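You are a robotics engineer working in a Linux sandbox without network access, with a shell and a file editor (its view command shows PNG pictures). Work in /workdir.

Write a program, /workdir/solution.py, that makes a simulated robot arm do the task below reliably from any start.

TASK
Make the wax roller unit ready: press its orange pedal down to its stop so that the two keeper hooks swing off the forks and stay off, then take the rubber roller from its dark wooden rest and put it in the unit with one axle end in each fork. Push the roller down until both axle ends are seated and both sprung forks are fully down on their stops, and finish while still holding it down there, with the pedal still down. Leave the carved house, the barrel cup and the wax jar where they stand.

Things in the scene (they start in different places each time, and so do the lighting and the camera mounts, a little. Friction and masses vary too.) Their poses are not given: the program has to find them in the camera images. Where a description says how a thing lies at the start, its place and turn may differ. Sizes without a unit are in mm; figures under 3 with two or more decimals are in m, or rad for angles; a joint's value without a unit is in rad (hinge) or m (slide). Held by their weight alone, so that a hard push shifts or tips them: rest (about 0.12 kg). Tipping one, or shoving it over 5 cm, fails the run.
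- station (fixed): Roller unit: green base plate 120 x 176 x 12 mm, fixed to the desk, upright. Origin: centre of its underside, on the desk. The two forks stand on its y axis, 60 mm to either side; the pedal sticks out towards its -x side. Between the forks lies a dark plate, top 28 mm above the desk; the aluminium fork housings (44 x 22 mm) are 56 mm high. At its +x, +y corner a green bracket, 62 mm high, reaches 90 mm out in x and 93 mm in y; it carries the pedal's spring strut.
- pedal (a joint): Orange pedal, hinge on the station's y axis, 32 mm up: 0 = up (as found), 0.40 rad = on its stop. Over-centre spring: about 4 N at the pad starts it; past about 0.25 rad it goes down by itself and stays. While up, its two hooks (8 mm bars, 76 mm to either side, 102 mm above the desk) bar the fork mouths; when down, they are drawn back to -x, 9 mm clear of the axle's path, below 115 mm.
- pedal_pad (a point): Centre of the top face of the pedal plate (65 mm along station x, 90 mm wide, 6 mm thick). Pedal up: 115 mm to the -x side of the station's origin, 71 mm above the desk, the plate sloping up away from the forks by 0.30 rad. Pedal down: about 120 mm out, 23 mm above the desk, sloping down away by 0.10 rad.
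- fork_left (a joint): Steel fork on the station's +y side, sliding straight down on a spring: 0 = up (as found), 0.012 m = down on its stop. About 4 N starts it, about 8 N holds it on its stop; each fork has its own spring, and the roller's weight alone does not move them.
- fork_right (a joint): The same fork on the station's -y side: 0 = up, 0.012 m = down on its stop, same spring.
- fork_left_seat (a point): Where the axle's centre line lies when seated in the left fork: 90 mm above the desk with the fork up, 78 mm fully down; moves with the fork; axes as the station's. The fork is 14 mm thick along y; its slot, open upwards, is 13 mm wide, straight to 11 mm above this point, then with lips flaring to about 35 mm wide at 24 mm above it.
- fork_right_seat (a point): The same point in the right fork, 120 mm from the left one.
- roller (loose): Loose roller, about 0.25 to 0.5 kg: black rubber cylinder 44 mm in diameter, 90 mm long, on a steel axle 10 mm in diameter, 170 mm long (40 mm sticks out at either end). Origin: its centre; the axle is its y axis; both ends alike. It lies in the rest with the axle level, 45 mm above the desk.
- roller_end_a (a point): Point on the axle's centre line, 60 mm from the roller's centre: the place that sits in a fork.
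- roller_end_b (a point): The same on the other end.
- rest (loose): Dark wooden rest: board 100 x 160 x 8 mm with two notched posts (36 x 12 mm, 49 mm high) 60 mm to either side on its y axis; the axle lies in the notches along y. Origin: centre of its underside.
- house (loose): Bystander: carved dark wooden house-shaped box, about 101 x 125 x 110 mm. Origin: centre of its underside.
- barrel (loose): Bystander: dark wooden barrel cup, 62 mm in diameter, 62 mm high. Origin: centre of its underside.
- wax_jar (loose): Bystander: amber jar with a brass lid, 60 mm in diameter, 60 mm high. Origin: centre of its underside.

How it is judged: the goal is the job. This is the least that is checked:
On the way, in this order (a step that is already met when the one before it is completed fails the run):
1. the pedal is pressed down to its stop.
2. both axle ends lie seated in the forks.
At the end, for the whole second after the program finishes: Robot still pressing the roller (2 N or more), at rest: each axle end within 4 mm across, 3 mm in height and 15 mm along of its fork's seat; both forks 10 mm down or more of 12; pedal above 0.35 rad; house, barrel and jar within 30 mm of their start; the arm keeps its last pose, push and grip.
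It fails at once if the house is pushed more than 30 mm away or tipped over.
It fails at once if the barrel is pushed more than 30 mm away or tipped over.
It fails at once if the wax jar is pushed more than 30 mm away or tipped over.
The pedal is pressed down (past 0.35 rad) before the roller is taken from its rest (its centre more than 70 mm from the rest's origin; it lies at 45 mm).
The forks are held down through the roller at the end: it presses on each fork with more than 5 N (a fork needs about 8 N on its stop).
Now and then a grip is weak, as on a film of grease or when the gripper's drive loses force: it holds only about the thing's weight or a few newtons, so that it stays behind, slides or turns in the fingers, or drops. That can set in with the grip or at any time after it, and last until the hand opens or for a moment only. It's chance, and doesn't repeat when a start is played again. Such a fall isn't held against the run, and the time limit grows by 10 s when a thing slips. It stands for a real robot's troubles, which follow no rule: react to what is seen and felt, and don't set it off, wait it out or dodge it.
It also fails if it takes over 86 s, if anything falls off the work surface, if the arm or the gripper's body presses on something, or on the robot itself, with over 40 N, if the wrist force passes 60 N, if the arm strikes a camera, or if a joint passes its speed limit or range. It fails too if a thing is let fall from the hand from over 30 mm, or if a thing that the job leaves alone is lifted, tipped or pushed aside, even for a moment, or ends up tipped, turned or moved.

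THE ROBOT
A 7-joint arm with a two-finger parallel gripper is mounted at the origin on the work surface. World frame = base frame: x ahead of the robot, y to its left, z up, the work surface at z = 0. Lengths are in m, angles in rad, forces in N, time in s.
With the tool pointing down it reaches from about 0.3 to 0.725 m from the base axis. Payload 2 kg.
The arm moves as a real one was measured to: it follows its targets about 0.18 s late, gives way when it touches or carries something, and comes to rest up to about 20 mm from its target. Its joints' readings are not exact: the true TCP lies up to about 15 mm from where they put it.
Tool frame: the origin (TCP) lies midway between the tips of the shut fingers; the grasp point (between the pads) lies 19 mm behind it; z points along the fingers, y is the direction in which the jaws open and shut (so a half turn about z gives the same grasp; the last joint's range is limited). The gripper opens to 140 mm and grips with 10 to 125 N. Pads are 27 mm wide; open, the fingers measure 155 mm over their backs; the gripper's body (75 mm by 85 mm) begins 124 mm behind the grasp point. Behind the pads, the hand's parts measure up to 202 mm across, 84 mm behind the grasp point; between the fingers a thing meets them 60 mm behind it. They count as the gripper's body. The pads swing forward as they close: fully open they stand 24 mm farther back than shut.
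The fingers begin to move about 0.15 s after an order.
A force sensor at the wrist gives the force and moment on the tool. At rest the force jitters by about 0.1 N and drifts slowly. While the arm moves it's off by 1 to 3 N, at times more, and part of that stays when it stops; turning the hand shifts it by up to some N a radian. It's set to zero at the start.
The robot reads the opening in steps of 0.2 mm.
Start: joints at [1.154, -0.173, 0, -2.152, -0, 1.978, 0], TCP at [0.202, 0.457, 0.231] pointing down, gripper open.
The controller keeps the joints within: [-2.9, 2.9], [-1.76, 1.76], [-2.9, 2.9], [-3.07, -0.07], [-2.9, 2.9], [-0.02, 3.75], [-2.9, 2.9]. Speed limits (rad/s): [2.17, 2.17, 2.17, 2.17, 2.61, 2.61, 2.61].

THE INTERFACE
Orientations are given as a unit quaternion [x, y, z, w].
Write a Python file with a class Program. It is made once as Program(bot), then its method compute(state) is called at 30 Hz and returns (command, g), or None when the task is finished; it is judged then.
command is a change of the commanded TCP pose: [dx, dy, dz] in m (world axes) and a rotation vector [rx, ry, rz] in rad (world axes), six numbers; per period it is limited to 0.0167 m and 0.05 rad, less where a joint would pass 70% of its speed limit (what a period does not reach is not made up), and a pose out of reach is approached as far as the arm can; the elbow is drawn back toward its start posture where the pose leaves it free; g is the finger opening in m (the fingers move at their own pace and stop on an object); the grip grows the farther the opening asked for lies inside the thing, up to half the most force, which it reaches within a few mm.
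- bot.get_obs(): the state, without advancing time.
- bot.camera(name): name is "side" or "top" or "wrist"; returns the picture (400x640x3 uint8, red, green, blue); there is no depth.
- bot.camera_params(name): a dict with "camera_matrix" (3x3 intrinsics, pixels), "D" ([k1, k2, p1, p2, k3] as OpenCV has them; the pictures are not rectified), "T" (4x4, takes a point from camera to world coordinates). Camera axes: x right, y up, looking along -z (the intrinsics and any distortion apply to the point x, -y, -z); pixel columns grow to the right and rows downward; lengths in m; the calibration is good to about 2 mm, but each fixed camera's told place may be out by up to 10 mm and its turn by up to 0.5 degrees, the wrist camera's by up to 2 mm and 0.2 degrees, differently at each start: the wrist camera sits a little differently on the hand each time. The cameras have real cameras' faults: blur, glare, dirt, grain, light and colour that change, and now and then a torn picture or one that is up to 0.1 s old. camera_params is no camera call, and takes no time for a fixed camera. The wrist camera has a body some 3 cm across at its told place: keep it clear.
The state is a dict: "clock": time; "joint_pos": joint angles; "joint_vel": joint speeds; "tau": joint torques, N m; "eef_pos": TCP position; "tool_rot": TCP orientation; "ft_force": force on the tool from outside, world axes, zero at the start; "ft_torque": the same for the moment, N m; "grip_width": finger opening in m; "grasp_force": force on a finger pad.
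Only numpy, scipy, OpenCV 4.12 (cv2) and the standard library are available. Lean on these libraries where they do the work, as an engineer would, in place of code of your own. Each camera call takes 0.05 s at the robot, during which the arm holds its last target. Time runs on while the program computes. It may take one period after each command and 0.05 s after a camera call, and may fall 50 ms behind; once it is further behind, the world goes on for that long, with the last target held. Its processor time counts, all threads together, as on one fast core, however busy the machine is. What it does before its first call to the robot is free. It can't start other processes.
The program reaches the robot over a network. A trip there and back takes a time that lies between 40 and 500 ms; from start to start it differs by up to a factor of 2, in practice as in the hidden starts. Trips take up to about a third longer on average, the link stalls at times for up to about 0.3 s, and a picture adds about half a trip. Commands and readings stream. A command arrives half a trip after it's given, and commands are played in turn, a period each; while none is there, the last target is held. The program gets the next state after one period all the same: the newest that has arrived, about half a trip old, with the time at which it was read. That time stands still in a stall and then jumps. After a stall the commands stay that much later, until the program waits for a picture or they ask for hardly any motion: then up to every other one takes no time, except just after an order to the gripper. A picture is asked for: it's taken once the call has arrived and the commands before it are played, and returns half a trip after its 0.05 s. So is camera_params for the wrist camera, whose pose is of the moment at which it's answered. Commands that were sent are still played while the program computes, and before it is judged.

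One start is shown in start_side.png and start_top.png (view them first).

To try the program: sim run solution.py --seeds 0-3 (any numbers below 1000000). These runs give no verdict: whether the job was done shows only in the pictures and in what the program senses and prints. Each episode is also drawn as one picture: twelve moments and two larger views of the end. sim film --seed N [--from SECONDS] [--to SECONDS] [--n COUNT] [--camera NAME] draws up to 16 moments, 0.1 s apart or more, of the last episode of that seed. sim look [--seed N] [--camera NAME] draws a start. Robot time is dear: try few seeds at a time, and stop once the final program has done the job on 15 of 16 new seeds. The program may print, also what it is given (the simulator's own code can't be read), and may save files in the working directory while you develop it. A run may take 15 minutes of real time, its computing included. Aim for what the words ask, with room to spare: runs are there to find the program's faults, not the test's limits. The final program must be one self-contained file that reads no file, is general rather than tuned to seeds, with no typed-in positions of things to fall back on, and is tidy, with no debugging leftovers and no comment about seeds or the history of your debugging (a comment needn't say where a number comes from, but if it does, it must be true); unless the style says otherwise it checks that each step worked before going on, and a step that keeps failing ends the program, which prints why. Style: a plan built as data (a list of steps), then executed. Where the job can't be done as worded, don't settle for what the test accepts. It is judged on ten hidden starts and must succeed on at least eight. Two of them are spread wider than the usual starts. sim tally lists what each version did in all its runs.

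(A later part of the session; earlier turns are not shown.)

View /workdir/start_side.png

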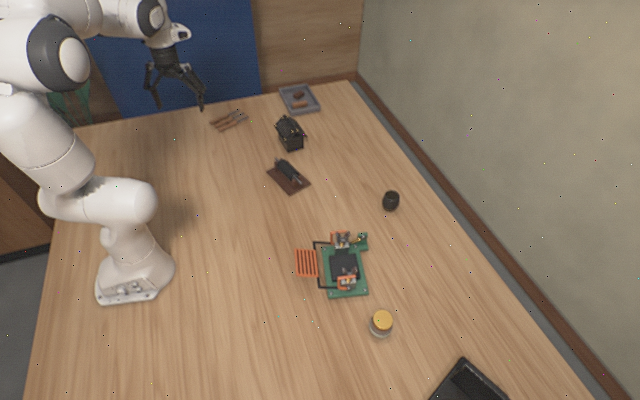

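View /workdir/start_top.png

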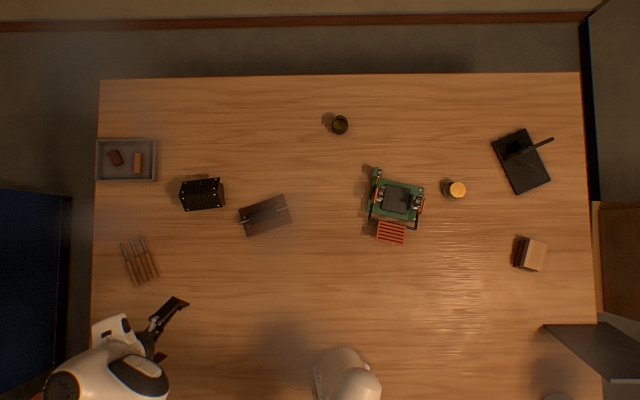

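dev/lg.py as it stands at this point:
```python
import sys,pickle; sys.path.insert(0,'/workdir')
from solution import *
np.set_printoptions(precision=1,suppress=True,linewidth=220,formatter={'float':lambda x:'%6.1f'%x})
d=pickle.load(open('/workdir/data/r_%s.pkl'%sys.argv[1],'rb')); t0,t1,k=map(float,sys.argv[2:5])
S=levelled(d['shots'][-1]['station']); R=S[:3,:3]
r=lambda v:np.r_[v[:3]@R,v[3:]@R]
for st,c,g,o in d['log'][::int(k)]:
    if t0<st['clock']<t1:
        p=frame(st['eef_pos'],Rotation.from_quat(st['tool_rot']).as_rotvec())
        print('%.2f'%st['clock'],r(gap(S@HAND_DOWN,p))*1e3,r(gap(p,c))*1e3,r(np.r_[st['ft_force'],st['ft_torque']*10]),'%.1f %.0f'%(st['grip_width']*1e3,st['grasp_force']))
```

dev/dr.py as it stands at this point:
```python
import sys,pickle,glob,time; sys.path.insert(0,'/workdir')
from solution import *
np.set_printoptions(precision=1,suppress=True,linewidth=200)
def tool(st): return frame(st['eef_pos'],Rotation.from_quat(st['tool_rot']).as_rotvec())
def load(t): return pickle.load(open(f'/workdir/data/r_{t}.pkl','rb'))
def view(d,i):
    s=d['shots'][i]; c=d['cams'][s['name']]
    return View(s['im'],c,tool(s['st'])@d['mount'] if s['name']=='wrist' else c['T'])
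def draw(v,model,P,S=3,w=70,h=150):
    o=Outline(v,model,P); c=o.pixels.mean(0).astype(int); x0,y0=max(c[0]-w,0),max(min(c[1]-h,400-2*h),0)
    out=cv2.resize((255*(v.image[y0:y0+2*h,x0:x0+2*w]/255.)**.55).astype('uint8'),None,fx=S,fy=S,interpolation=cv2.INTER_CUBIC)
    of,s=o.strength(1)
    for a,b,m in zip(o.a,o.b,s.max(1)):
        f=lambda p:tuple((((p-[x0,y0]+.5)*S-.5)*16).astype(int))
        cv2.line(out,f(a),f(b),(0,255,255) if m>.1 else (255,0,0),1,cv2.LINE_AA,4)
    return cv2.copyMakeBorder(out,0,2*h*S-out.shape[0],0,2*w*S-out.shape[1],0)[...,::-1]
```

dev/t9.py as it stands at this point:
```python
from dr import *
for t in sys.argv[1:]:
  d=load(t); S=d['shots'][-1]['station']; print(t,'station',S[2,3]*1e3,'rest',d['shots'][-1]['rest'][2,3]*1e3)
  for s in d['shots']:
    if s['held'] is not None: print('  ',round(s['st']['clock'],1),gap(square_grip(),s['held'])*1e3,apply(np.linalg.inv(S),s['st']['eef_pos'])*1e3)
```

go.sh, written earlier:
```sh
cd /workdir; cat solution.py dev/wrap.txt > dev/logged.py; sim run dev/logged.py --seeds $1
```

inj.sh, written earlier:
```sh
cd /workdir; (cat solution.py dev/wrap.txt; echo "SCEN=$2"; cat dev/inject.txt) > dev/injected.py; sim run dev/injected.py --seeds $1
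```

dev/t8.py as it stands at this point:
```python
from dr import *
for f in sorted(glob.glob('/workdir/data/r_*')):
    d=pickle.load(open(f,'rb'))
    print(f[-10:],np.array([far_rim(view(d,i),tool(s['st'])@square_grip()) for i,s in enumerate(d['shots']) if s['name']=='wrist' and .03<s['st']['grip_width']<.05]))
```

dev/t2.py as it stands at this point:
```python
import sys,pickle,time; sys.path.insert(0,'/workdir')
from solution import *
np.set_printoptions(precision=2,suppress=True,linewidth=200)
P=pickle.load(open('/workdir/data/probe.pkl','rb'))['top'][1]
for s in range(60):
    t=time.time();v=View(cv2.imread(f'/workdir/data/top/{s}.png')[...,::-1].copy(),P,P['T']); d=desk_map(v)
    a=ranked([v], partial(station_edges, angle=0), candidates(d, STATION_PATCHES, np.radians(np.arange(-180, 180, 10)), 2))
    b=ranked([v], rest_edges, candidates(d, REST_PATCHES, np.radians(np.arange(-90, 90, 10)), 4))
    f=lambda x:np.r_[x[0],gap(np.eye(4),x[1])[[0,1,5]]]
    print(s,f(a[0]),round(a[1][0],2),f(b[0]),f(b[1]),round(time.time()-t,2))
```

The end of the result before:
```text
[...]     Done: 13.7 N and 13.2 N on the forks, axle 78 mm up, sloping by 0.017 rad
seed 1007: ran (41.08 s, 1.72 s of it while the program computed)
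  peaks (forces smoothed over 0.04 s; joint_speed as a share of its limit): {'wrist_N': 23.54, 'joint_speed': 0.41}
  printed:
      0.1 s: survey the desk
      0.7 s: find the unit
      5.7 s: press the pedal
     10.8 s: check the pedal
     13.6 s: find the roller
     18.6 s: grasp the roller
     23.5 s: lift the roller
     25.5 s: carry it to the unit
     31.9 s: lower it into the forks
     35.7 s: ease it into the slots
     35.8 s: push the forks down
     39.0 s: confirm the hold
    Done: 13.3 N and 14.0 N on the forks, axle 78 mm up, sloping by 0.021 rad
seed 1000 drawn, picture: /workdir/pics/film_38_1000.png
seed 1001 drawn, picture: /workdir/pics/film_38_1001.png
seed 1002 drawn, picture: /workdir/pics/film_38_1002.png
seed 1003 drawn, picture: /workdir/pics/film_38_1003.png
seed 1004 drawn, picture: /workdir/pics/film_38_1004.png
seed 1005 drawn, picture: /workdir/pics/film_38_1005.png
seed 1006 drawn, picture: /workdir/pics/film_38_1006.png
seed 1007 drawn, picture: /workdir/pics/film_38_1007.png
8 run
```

```bash
cd /workdir/dev; T=$(bash go.sh 1000 | tee /tmp/o | awk '/tag/{print $2}'); grep Done /tmp/o; python3 lg.py $T 34.5 43 5
```

View /workdir/pics/film_38_1000.png

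```text
    Done: 11.9 N and 14.4 N on the forks, axle 78 mm up, sloping by 0.045 rad
34.65 [   1.3    2.5   96.7    3.9    1.9   -0.0] [   1.2    2.4   -8.0   13.7  -16.8  -20.6] [  -0.3    0.0   -2.5   -0.5   -0.7   -0.1] 41.3 62
34.83 [   0.7    2.1   91.6    5.0   -0.7    0.0] [   1.3    2.4   -6.5   12.3  -14.2  -20.6] [   0.0    0.7   -1.9   -0.7   -0.5   -0.0] 41.3 62
34.99 [   0.0    1.6   87.2    5.4   -2.2   -0.0] [   1.7    2.6   -5.1   11.5  -12.4  -20.6] [   0.3    0.1   -2.7   -0.6   -0.5   -0.1] 41.3 62
35.16 [  -0.6    1.2   83.2    5.4   -2.7   -0.2] [   2.2    2.9   -3.3   11.0  -11.2  -20.4] [  -0.1    0.5   -2.3   -0.7   -0.4    0.0] 41.3 62
35.33 [  -1.2    0.8   79.7    5.1   -2.5   -0.4] [   2.7    3.2   -1.3   10.8  -10.8  -20.1] [  -0.2    0.6   -1.3   -1.4    1.4   -0.3] 41.3 62
35.49 [  -2.3    0.7   78.1    4.7   -0.9   -0.5] [   3.9    3.2   -0.2   10.9  -12.0  -19.9] [  -0.4    0.8   -2.5   -0.7    0.6   -0.1] 41.3 62
35.66 [  -2.5    0.4   75.7    4.2   -0.5   -0.7] [   4.1    3.5   -1.2   11.4  -12.4  -19.6] [  -0.8    0.6   -2.5   -0.7    0.4   -0.3] 41.3 62
35.83 [  -2.5    0.2   73.7    3.6    0.3   -1.2] [   4.1    3.7   -2.8   12.0  -13.2  -19.1] [  -0.4    0.6   -2.4   -0.6    0.2   -0.0] 41.3 62
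35.98 [  -2.5    0.1   72.7    3.4    0.6   -1.6] [   4.0    3.8   -5.2   12.1  -13.5  -18.7] [  -0.1    0.5   -2.1   -0.6    0.6   -0.1] 41.3 62
36.16 [  -2.4    0.3   70.0    3.8    0.2   -1.8] [   4.0    3.6   -6.0   11.9  -13.1  -18.6] [  -0.3    0.8   -2.4   -0.8    0.4    0.0] 41.3 62
36.33 [  -2.4    0.3   67.4    4.1    0.3   -2.5] [   3.8    3.5   -7.1   12.8  -13.2  -17.9] [  -1.8   -0.4    1.6   -2.1    5.0    0.7] 41.3 62
36.48 [  -2.5    0.3   67.3    4.5    0.5   -3.2] [   3.4    3.2  -10.6   15.6  -13.4  -17.2] [  -1.2   -0.4    1.5   -1.7    4.7    1.0] 41.3 62
36.64 [  -2.5    0.3   66.3    5.6   -1.0   -3.6] [   2.9    2.7  -13.3   17.9  -11.9  -16.9] [  -2.2   -0.6    3.7   -2.5    6.1    1.0] 41.3 62
36.83 [  -2.5    0.4   65.8    6.5   -1.5   -4.3] [   2.3    2.3  -16.5   18.4  -11.4  -16.1] [  -2.2   -0.8    6.1   -4.8    8.4    1.6] 41.3 63
36.99 [  -2.4    0.4   64.6    8.9   -3.0   -6.1] [   1.5    1.6  -18.9   17.5   -9.9  -14.3] [  -2.8   -1.0    7.5   -5.0    8.5    2.3] 41.3 63
37.14 [  -2.3    0.5   62.9   11.7   -5.3   -7.7] [   0.7    1.0  -20.9   17.0   -7.5  -12.7] [  -2.3   -1.3    7.9   -5.0    8.4    2.1] 41.3 63
37.33 [  -2.3    0.6   61.0   14.2   -8.0   -8.7] [  -0.1    0.3  -22.6   17.0   -4.8  -11.7] [  -2.6   -1.4    9.8   -5.2    8.3    3.2] 41.3 63
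37.48 [  -2.2    0.7   59.4   16.7  -10.4  -10.0] [  -0.9   -0.3  -24.7   15.4   -2.4  -10.4] [  -2.6   -0.7   10.5   -5.0    8.5    3.7] 41.3 63
37.66 [  -2.1    0.8   57.5   19.7  -13.2  -11.7] [  -1.8   -0.9  -26.5   13.9    0.4   -8.6] [  -2.8   -1.2   11.7   -5.1    8.3    3.1] 41.3 63
37.83 [  -2.0    0.9   55.8   22.6  -15.9  -13.4] [  -2.6   -1.5  -28.5   12.3    3.1   -6.9] [  -2.4   -1.1   12.2   -4.6    8.2    3.7] 41.3 63
37.98 [  -1.9    1.0   54.3   24.6  -18.4  -14.0] [  -3.5   -2.2  -30.4   12.0    5.6   -6.3] [  -4.1   -2.0   17.4   -8.0   12.8    4.6] 41.3 64
38.12 [  -2.0    1.0   54.3   25.1  -18.4  -14.3] [  -4.5   -3.0  -33.0   13.7    5.6   -6.0] [  -3.9   -2.3   17.9   -8.0   12.8    4.8] 41.3 64
38.30 [  -2.0    1.0   54.2   26.6  -19.1  -14.3] [  -5.7   -4.0  -34.8   14.2    6.3   -6.0] [  -4.3   -2.6   20.0   -8.6   14.1    4.9] 41.5 64
38.48 [  -2.0    1.1   54.1   29.8  -21.6  -14.2] [  -7.0   -5.0  -36.1   13.3    8.9   -6.1] [  -4.4   -2.6   21.6   -8.9   13.9    4.7] 41.5 64
38.66 [  -2.0    1.1   54.1   33.6  -25.1  -14.0] [  -8.4   -6.0  -37.1   11.1   12.5   -6.2] [  -4.1   -2.3   22.6   -9.0   13.2    4.9] 41.5 64
38.83 [  -2.0    1.2   54.0   37.3  -28.5  -13.8] [  -9.6   -7.0  -37.8    8.5   15.9   -6.3] [  -3.9   -1.9   23.3   -8.6   12.1    4.6] 41.5 64
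39.00 [  -2.0    1.3   54.0   40.9  -32.1  -13.6] [ -10.8   -7.8  -38.5    4.8   19.5   -6.4] [  -3.8   -1.5   23.6   -8.3   10.9    4.6] 41.5 64
39.15 [  -2.0    1.4   54.0   43.7  -35.0  -13.5] [ -11.9   -8.4  -39.1    1.3   22.5   -6.6] [  -3.5   -1.1   23.3   -7.7    9.8    4.5] 41.5 65
39.75 [  -1.9    1.5   54.0   48.6  -42.5  -13.4] [ -11.9   -8.5  -39.1   -3.6   30.0   -6.5] [  -2.8    0.1   24.0   -5.0    8.0    4.8] 41.5 65
```

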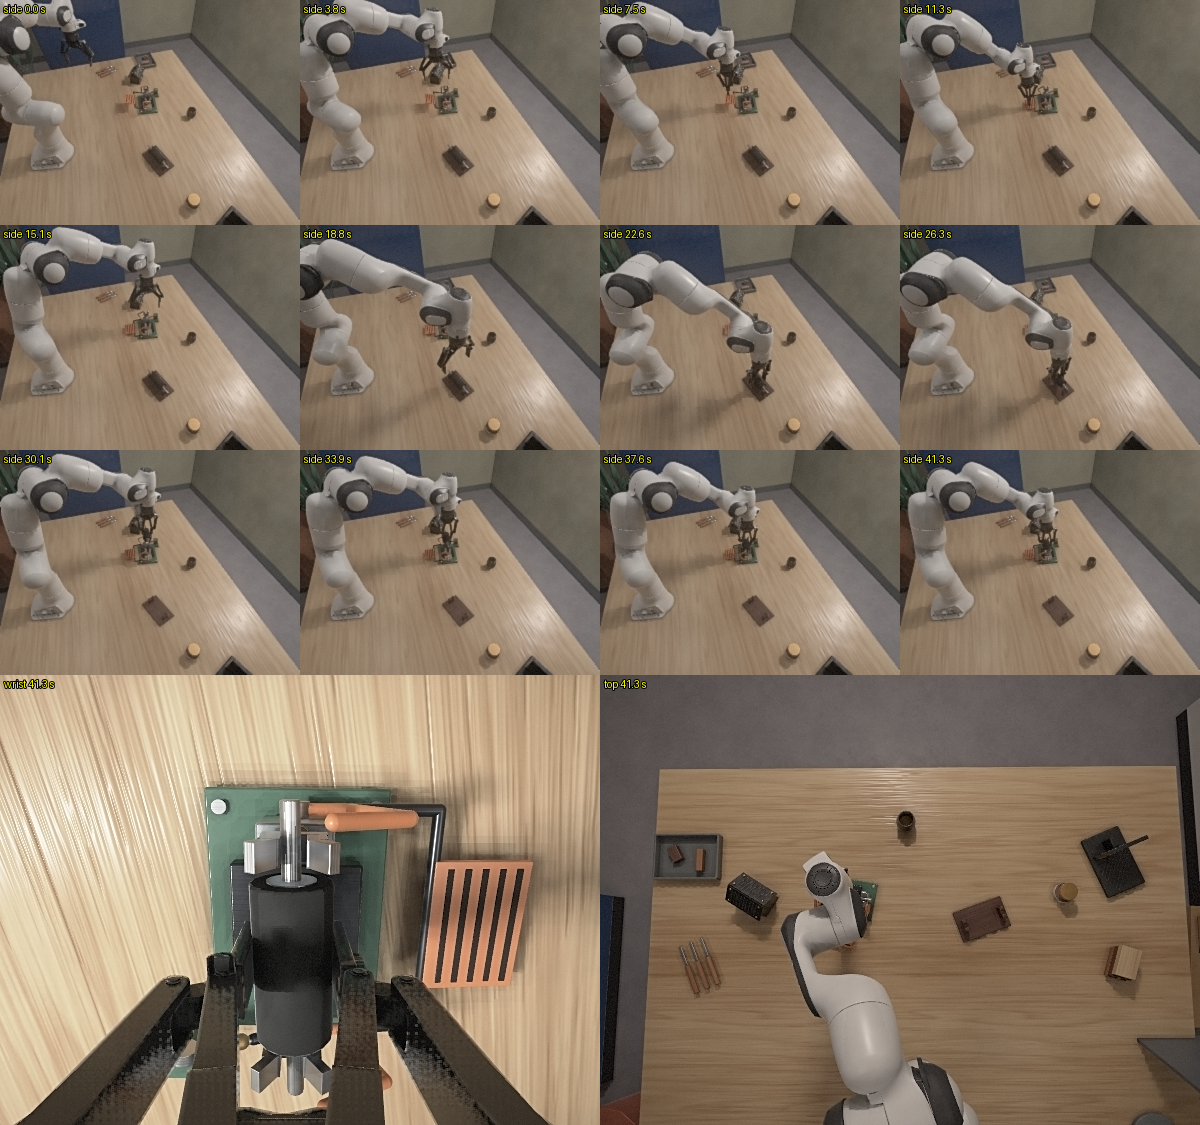

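```bash
cd /workdir; sim run solution.py --seeds 1008-1015 | grep -v -E 's: (survey the desk|find the unit|press the pedal|check the pedal|find the roller)$'
```

```text
seed 1008: ran (40.93 s, 1.77 s of it while the program computed)
  peaks (forces smoothed over 0.04 s; joint_speed as a share of its limit): {'wrist_N': 26.71, 'joint_speed': 0.56}
  printed:
     19.2 s: grasp the roller
     24.1 s: lift the roller
     25.9 s: carry it to the unit
     31.4 s: lower it into the forks
     35.2 s: ease it into the slots
     35.8 s: push the forks down
     38.6 s: confirm the hold
    Done: 15.3 N and 13.7 N on the forks, axle 78 mm up, sloping by 0.017 rad
seed 1009: ran (40.74 s, 1.82 s of it while the program computed)
  peaks (forces smoothed over 0.04 s; joint_speed as a share of its limit): {'wrist_N': 26.68, 'joint_speed': 0.39}
  printed:
     19.4 s: grasp the roller
     24.3 s: lift the roller
     25.7 s: carry it to the unit
     31.1 s: lower it into the forks
     35.0 s: ease it into the slots
     35.6 s: push the forks down
     38.6 s: confirm the hold
    Done: 16.1 N and 12.9 N on the forks, axle 77 mm up, sloping by -0.001 rad
seed 1010: ran (39.82 s, 1.76 s of it while the program computed)
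  peaks (forces smoothed over 0.04 s; joint_speed as a share of its limit): {'wrist_N': 26.92, 'joint_speed': 0.57}
  printed:
     18.0 s: grasp the roller
     23.0 s: lift the roller
     24.7 s: carry it to the unit
     30.0 s: lower it into the forks
     33.8 s: ease it into the slots
     34.3 s: push the forks down
     37.5 s: confirm the hold
    Done: 15.3 N and 14.0 N on the forks, axle 77 mm up, sloping by 0.006 rad
seed 1011: ran (39.63 s, 1.78 s of it while the program computed)
  peaks (forces smoothed over 0.04 s; joint_speed as a share of its limit): {'wrist_N': 26.2, 'joint_speed': 0.44}
  printed:
     17.7 s: grasp the roller
     23.6 s: lift the roller
     25.0 s: carry it to the unit
     30.5 s: lower it into the forks
     34.3 s: ease it into the slots
     34.9 s: push the forks down
     37.6 s: confirm the hold
    Done: 13.8 N and 14.2 N on the forks, axle 76 mm up, sloping by 0.020 rad
seed 1012: ran (39.58 s, 1.94 s of it while the program computed)
  peaks (forces smoothed over 0.04 s; joint_speed as a share of its limit): {'wrist_N': 22.1, 'joint_speed': 0.47}
  printed:
     18.5 s: grasp the roller
     23.3 s: lift the roller
     24.7 s: carry it to the unit
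     29.9 s: lower it into the forks
     33.9 s: ease it into the slots
     33.9 s: push the forks down
     37.6 s: confirm the hold
    Done: 14.5 N and 12.2 N on the forks, axle 79 mm up, sloping by -0.026 rad
seed 1013: ran (40.8 s, 1.82 s of it while the program computed)
  peaks (forces smoothed over 0.04 s; joint_speed as a share of its limit): {'wrist_N': 23.88, 'joint_speed': 0.4}
  printed:
     19.5 s: grasp the roller
     24.3 s: lift the roller
     25.8 s: carry it to the unit
     31.6 s: lower it into the forks
     35.4 s: ease it into the slots
     35.9 s: push the forks down
     38.8 s: confirm the hold
    Done: 14.8 N and 12.6 N on the forks, axle 77 mm up, sloping by -0.011 rad
seed 1014: ran (39.68 s, 1.77 s of it while the program computed)
  peaks (forces smoothed over 0.04 s; joint_speed as a share of its limit): {'wrist_N': 24.47, 'joint_speed': 0.53}
  printed:
     18.1 s: grasp the roller
     23.2 s: lift the roller
     24.9 s: carry it to the unit
     30.2 s: lower it into the forks
     34.1 s: ease it into the slots
     34.1 s: push the forks down
     37.4 s: confirm the hold
    Done: 15.4 N and 13.0 N on the forks, axle 78 mm up, sloping by 0.018 rad
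seed 1015: ran (37.99 s, 1.84 s of it while the program computed)
  peaks (forces smoothed over 0.04 s; joint_speed as a share of its limit): {'wrist_N': 23.64, 'joint_speed': 0.61}
  printed:
     17.7 s: grasp the roller
     23.5 s: lift the roller
     25.1 s: carry it to the unit
     29.0 s: lower it into the forks
     32.9 s: ease it into the slots
     32.9 s: push the forks down
     36.0 s: confirm the hold
    Done: 13.2 N and 14.0 N on the forks, axle 76 mm up, sloping by 0.029 rad
seed 1008 drawn, picture: /workdir/pics/film_47_1008.png
seed 1009 drawn, picture: /workdir/pics/film_47_1009.png
seed 1010 drawn, picture: /workdir/pics/film_47_1010.png
seed 1011 drawn, picture: /workdir/pics/film_47_1011.png
seed 1012 drawn, picture: /workdir/pics/film_47_1012.png
seed 1013 drawn, picture: /workdir/pics/film_47_1013.png
seed 1014 drawn, picture: /workdir/pics/film_47_1014.png
seed 1015 drawn, picture: /workdir/pics/film_47_1015.png
8 run
```

```bash
cd /workdir; python3 -c "
import cv2,numpy as np,glob
F=[glob.glob(f'pics/film_{38 if s<1008 else 47}_{s}.png')[0] for s in range(1000,1016)]
I=[cv2.imread(f) for f in F]
T=[np.hstack([cv2.resize(i[760:1125,170:550],(230,221)),cv2.resize(i[760:1010,690:1100],(250,221))]) for i in I]
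cv2.imwrite('m.png',np.vstack([np.hstack(T[r*4:r*4+4]) for r in range(4)]))"
sim run solution.py --seeds 12 | tail -8; bash dev/inj.sh 26 "('carry',2.0,None,.0445)" | grep -v -E ' (up|ro) 0|rim'
cd dev; python3 -c "
from dr import *
d=load(446838); v=view(d,0)
f=[(s,at_height(p,.022)) for s,p in candidates(desk_map(v),ROLLER_PATCHES,HALF_TURN,5)]
print([p[:3,3]*1e3 for p in ranked([v],roller_edges,f)])"; sim tally | tail -12
```

View /workdir/m.png

```text
     34.9 s: confirm the hold
    Failed to confirm the hold: 13.8 N and 15.7 N on the forks, axle 69 mm up, sloping by 0.025 rad
     35.5 s: grip again in the forks
     40.6 s: push the forks down
     43.7 s: confirm the hold
    Done: 11.6 N and 14.4 N on the forks, axle 77 mm up, sloping by 0.009 rad
seed 12 drawn, picture: /workdir/pics/film_48_12.png
1 run
seed 26: ran (63.73 s, 3.12 s of it while the program computed)
  peaks (forces smoothed over 0.04 s; joint_speed as a share of its limit): {'wrist_N': 27.9, 'joint_speed': 0.49}
  printed:
    tag 462217
    SCEN ('carry', 2.0, None, 0.0445)
      0.1 s: survey the desk
      0.7 s: find the unit
      7.4 s: press the pedal
     12.4 s: check the pedal
     15.0 s: find the roller
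     19.4 s: grasp the roller
     24.3 s: lift the roller
     25.8 s: carry it to the unit
    Failed to carry it to the unit: the roller is not felt in the hand
     28.3 s: feel the grip again
    Failed to feel the grip again: the roller is gone
     28.8 s: search for the roller
     34.9 s: grasp the roller
     41.6 s: lift the roller
     43.1 s: carry it to the unit
     47.0 s: lower it into the forks
     50.5 s: ease it into the slots
     50.6 s: push the forks down
    Failed to push the forks down: the fingers slide down the roller
     53.4 s: grip again in the forks
     58.4 s: push the forks down
     61.7 s: confirm the hold
    Done: 15.5 N and 11.9 N on the forks, axle 77 mm up, sloping by 0.001 rad
seed 26 drawn, picture: /workdir/pics/film_49_26.png
1 run
[array([545., 495.,  22.]), array([554.2, 416.2,  22. ]), array([ 494.4, -111.2,   22. ]), array([505.,   0.,  22.]), array([ 568. , -340.7,   22. ])]
version 5, dev/logged.py: 6 runs, on seeds 9,32,37,39,41,54; peak wrist force 26 N, highest fall 0 mm, largest shift of a thing to be left alone 6 mm
version 6, dev/injected.py: 4 runs, on seeds 1-3,9; peak wrist force 27 N, highest fall 58 mm, largest shift of a thing to be left alone 19 mm
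version 7, dev/injected.py: 1 runs, on seeds 12; peak wrist force 41 N, highest fall 0 mm, largest shift of a thing to be left alone 0 mm
version 8, dev/injected.py: 1 runs, on seeds 13; peak wrist force 24 N, highest fall 47 mm, largest shift of a thing to be left alone 1 mm
version 9, dev/injected.py: 1 runs, on seeds 15; peak wrist force 22 N, highest fall 42 mm, largest shift of a thing to be left alone 6 mm
version 10, dev/injected.py: 1 runs, on seeds 17; peak wrist force 22 N, highest fall 36 mm, largest shift of a thing to be left alone 4 mm
version 11, dev/injected.py: 1 runs, on seeds 21; peak wrist force 25 N, highest fall 0 mm, largest shift of a thing to be left alone 1 mm
version 12, dev/injected.py: 1 runs, on seeds 22; peak wrist force 25 N, highest fall 0 mm, largest shift of a thing to be left alone 4 mm
version 13, solution.py: 17 runs, on seeds 12,1000-1015; peak wrist force 29 N, highest fall 0 mm, largest shift of a thing to be left alone 6 mm
version 14, dev/logged.py: 1 runs, on seeds 1000; peak wrist force 24 N, highest fall 0 mm, largest shift of a thing to be left alone 1 mm
version 15, dev/injected.py: 1 runs, on seeds 26; peak wrist force 28 N, highest fall 94 mm, largest shift of a thing to be left alone 7 mm
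The program as it stands hasn't run.
```

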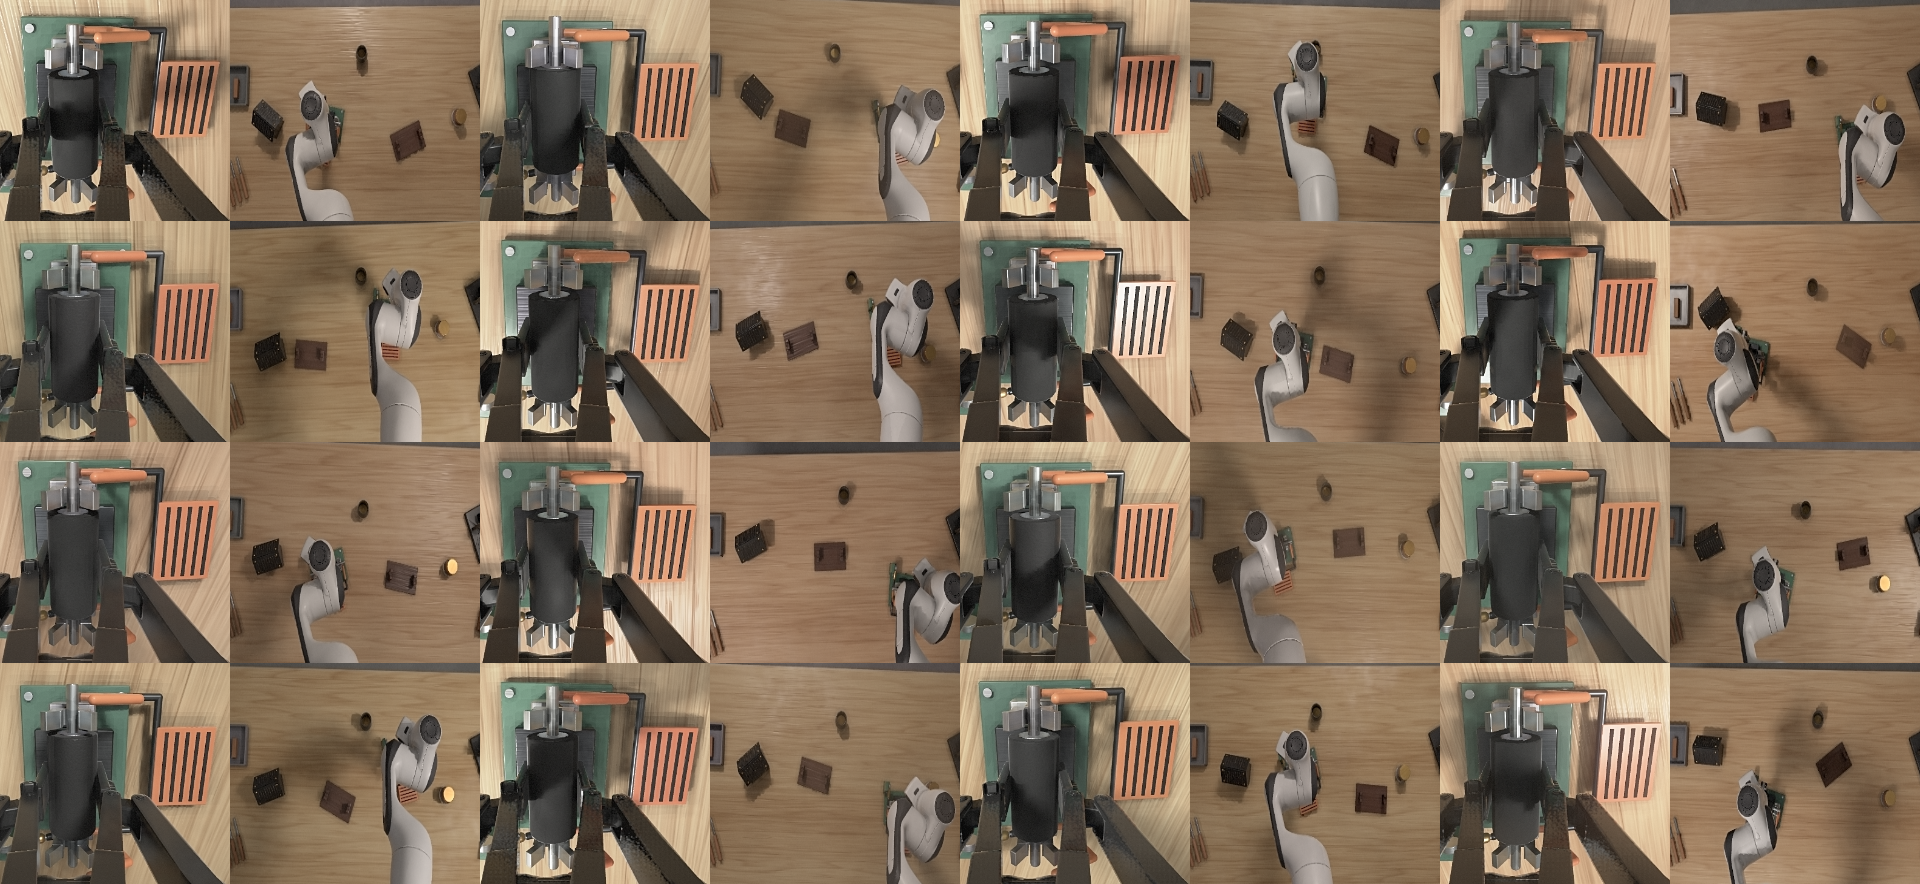

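```bash
cd /workdir; sim tally | tail -2; bash dev/go.sh 12 | sed -n '/grasp the/,$p' | head -24; cd dev; python3 t9.py 446838; cat > t16.py <<'E'
from dr import *
board=lambda eye:rectangle(.05,.08,.008,DARK)
for f in sorted(glob.glob('/workdir/data/r_*')):
    d=pickle.load(open(f,'rb')); sh=d['shots']; H=[i for i,s in enumerate(sh) if s['held'] is not None and s['name']=='wrist' and s['st']['grasp_force']>30]
    if not H: continue
    s=sh[H[0]]; R=s['rest']; v=view(d,H[0]); T=tool(s['st'])
    su,P=refine(v,board,align(v,board,[R],.012)[1],np.array([.01,.01,.0001,.001,.001,.05]))
    print(f[-10:-4],'tcp',apply(np.linalg.inv(R),T[:3,3])*1e3,'board now',gap(np.eye(4),np.linalg.inv(R)@P)[[0,1,5]]*1e3,round(su,2))
P=pickle.load(open('/workdir/data/probe.pkl','rb'))['top'][1]; rng=np.random.default_rng(0); ranks=[]
for s in range(0,60,3):
    im=cv2.imread(f'/workdir/data/top/{s}.png')[...,::-1].copy(); v=View(im,P,P['T']); Q=frame((.36,rng.uniform(-.3,.3),.022),rng.uniform(-1.5,1.5)*Z)
    dark=np.percentile(im[150:240,100:560].reshape(-1,3),2,axis=0)
    for hx,hy,c in ((.005,.085,[im[250:300,200:450].mean()*.9]*3),(.022,.045,dark)):
        cv2.fillConvexPoly(im,(v.project(apply(Q,[(a*hx,b*hy,0) for a,b in((1,1),(1,-1),(-1,-1),(-1,1))]))*16).astype(np.int32),[float(x) for x in c],cv2.LINE_AA,4)
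    v=View(im,P,P['T']); L=ranked([v],roller_edges,[(a,at_height(p,.022)) for a,p in candidates(desk_map(v),ROLLER_PATCHES,HALF_TURN,5)])
    ranks.append(next((i for i,p in enumerate(L) if np.linalg.norm(p[:3,3]-Q[:3,3])<.03),-1))
print('rank of a painted roller',ranks)
E
python3 t16.py
```

```text
version 14, dev/logged.py: 1 runs, on seeds 1000; peak wrist force 24 N, highest fall 0 mm, largest shift of a thing to be left alone 1 mm
version 15, dev/injected.py: 1 runs, on seeds 26; peak wrist force 28 N, highest fall 94 mm, largest shift of a thing to be left alone 7 mm
     16.7 s: grasp the roller
           rim 337.9
     21.5 s: lift the roller
           rim 337.9
     22.9 s: carry it to the unit
           rim 337.9
     27.3 s: lower it into the forks
     31.1 s: ease it into the slots
     31.9 s: push the forks down
     34.5 s: confirm the hold
    Done: 14.5 N and 14.3 N on the forks, axle 78 mm up, sloping by 0.025 rad
seed 12 drawn, picture: /workdir/pics/film_50_12.png
1 run
446838 station 6.492170341094623 rest 6.492009469334049
   21.5 [-0.5 -0.6  1.2 -0.  -2.3 -0. ] [  61.9 -236.8   20.8]
   22.9 [-0.5 -0.6  1.2 -0.  -2.3 -0. ] [  63.5 -235.6   46.1]
   27.3 [-0.5 -0.6  1.2 -0.  -2.3 -0. ] [ -3.7  -3.2 149.3]
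   35.0 [-0.5 -0.6  1.2 -0.  -2.3 -0. ] [-2.3 -0.1 53.8]
426243 tcp [ 2.6 -1.2 41.6] board now [ 2.2 -1.1  7.2] 0.47
427281 tcp [ 0.5  0.4 20.9] board now [2.7 0.9 1.8] 0.63
431182 tcp [ 1.3 -1.6 19.6] board now [ 0.9  0.5 -2.9] 0.62
434138 tcp [ 0.9  0.3 52.2] board now [-0.2  1.3  1.5] 0.69
438972 tcp [-0.  -0.3 20.1] board now [ 2.7 -1.3 -8.3] 0.7
441117 tcp [-0.  -0.1 20.4] board now [1.1 2.5 9.9] 0.5
442217 tcp [ 0.9  0.  21.2] board now [ 1.4 -2.6  1. ] 0.5
442256 tcp [ 0.5 -0.8 20. ] board now [-0.9  1.1  2.5] 0.65
443222 tcp [ 2.   0.3 20.9] board now [ 2.2 -0.3  7.8] 0.61
445162 tcp [ 1.   0.5 21. ] board now [ 0.9 -0.6 21.8] 0.62
446838 tcp [ 0.6  0.6 21.2] board now [0.9 3.7 4.6] 0.67
449734 tcp [ 0.6  0.  43.2] board now [-1.1 -1.   4.5] 0.65
454781 tcp [ 0.3  0.2 21.6] board now [ 1.  3. -2.] 0.7
455266 tcp [ 3.6 -0.7 20.1] board now [4.  3.5 3.9] 0.62
461076 tcp [ 0.2  0.6 20.4] board now [-0.2  3.2 -5.7] 0.68
462217 tcp [ 1.9  2.6 19.5] board now [ 3.2  1.8 -5.5] 0.65
463587 tcp [-0.  -0.1 20.1] board now [-0.5 -1.1  3.2] 0.58
465069 tcp [ 2.3 -0.3 19.3] board now [2.8 0.3 6.4] 0.55
467922 tcp [ 0.1 -0.5 20.2] board now [1.8 2.  2.7] 0.72
rank of a painted roller [0, 0, 0, 0, 0, 0, 0, 0, 0, 0, 0, 0, 0, 0, 0, 0, 0, 0, 0, 0]
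```

```bash
cd /workdir; rm -rf m.png m2.png __pycache__; grep -n -i -E 'print|seed|open\(|pickle|^import|^from' solution.py; sim tally | grep -E 'solution.py|stands'
```

```text
7:from collections import Counter, namedtuple
8:from functools import cached_property, partial
9:from operator import itemgetter
11:import cv2
12:import numpy as np
13:from scipy.optimize import least_squares
14:from scipy.spatial.transform import Rotation
854:        print(f"Done: {report}")
966:        print(f"{job.arm.state['clock']:5.1f} s: {name}")
972:            print(f"Failed to {name}: {failure}")
975:                print(f"Giving up, the job is not done: {failure}")
version 13, solution.py as it stands: 17 runs, on seeds 12,1000-1015; peak wrist force 29 N, highest fall 0 mm, largest shift of a thing to be left alone 6 mm
```

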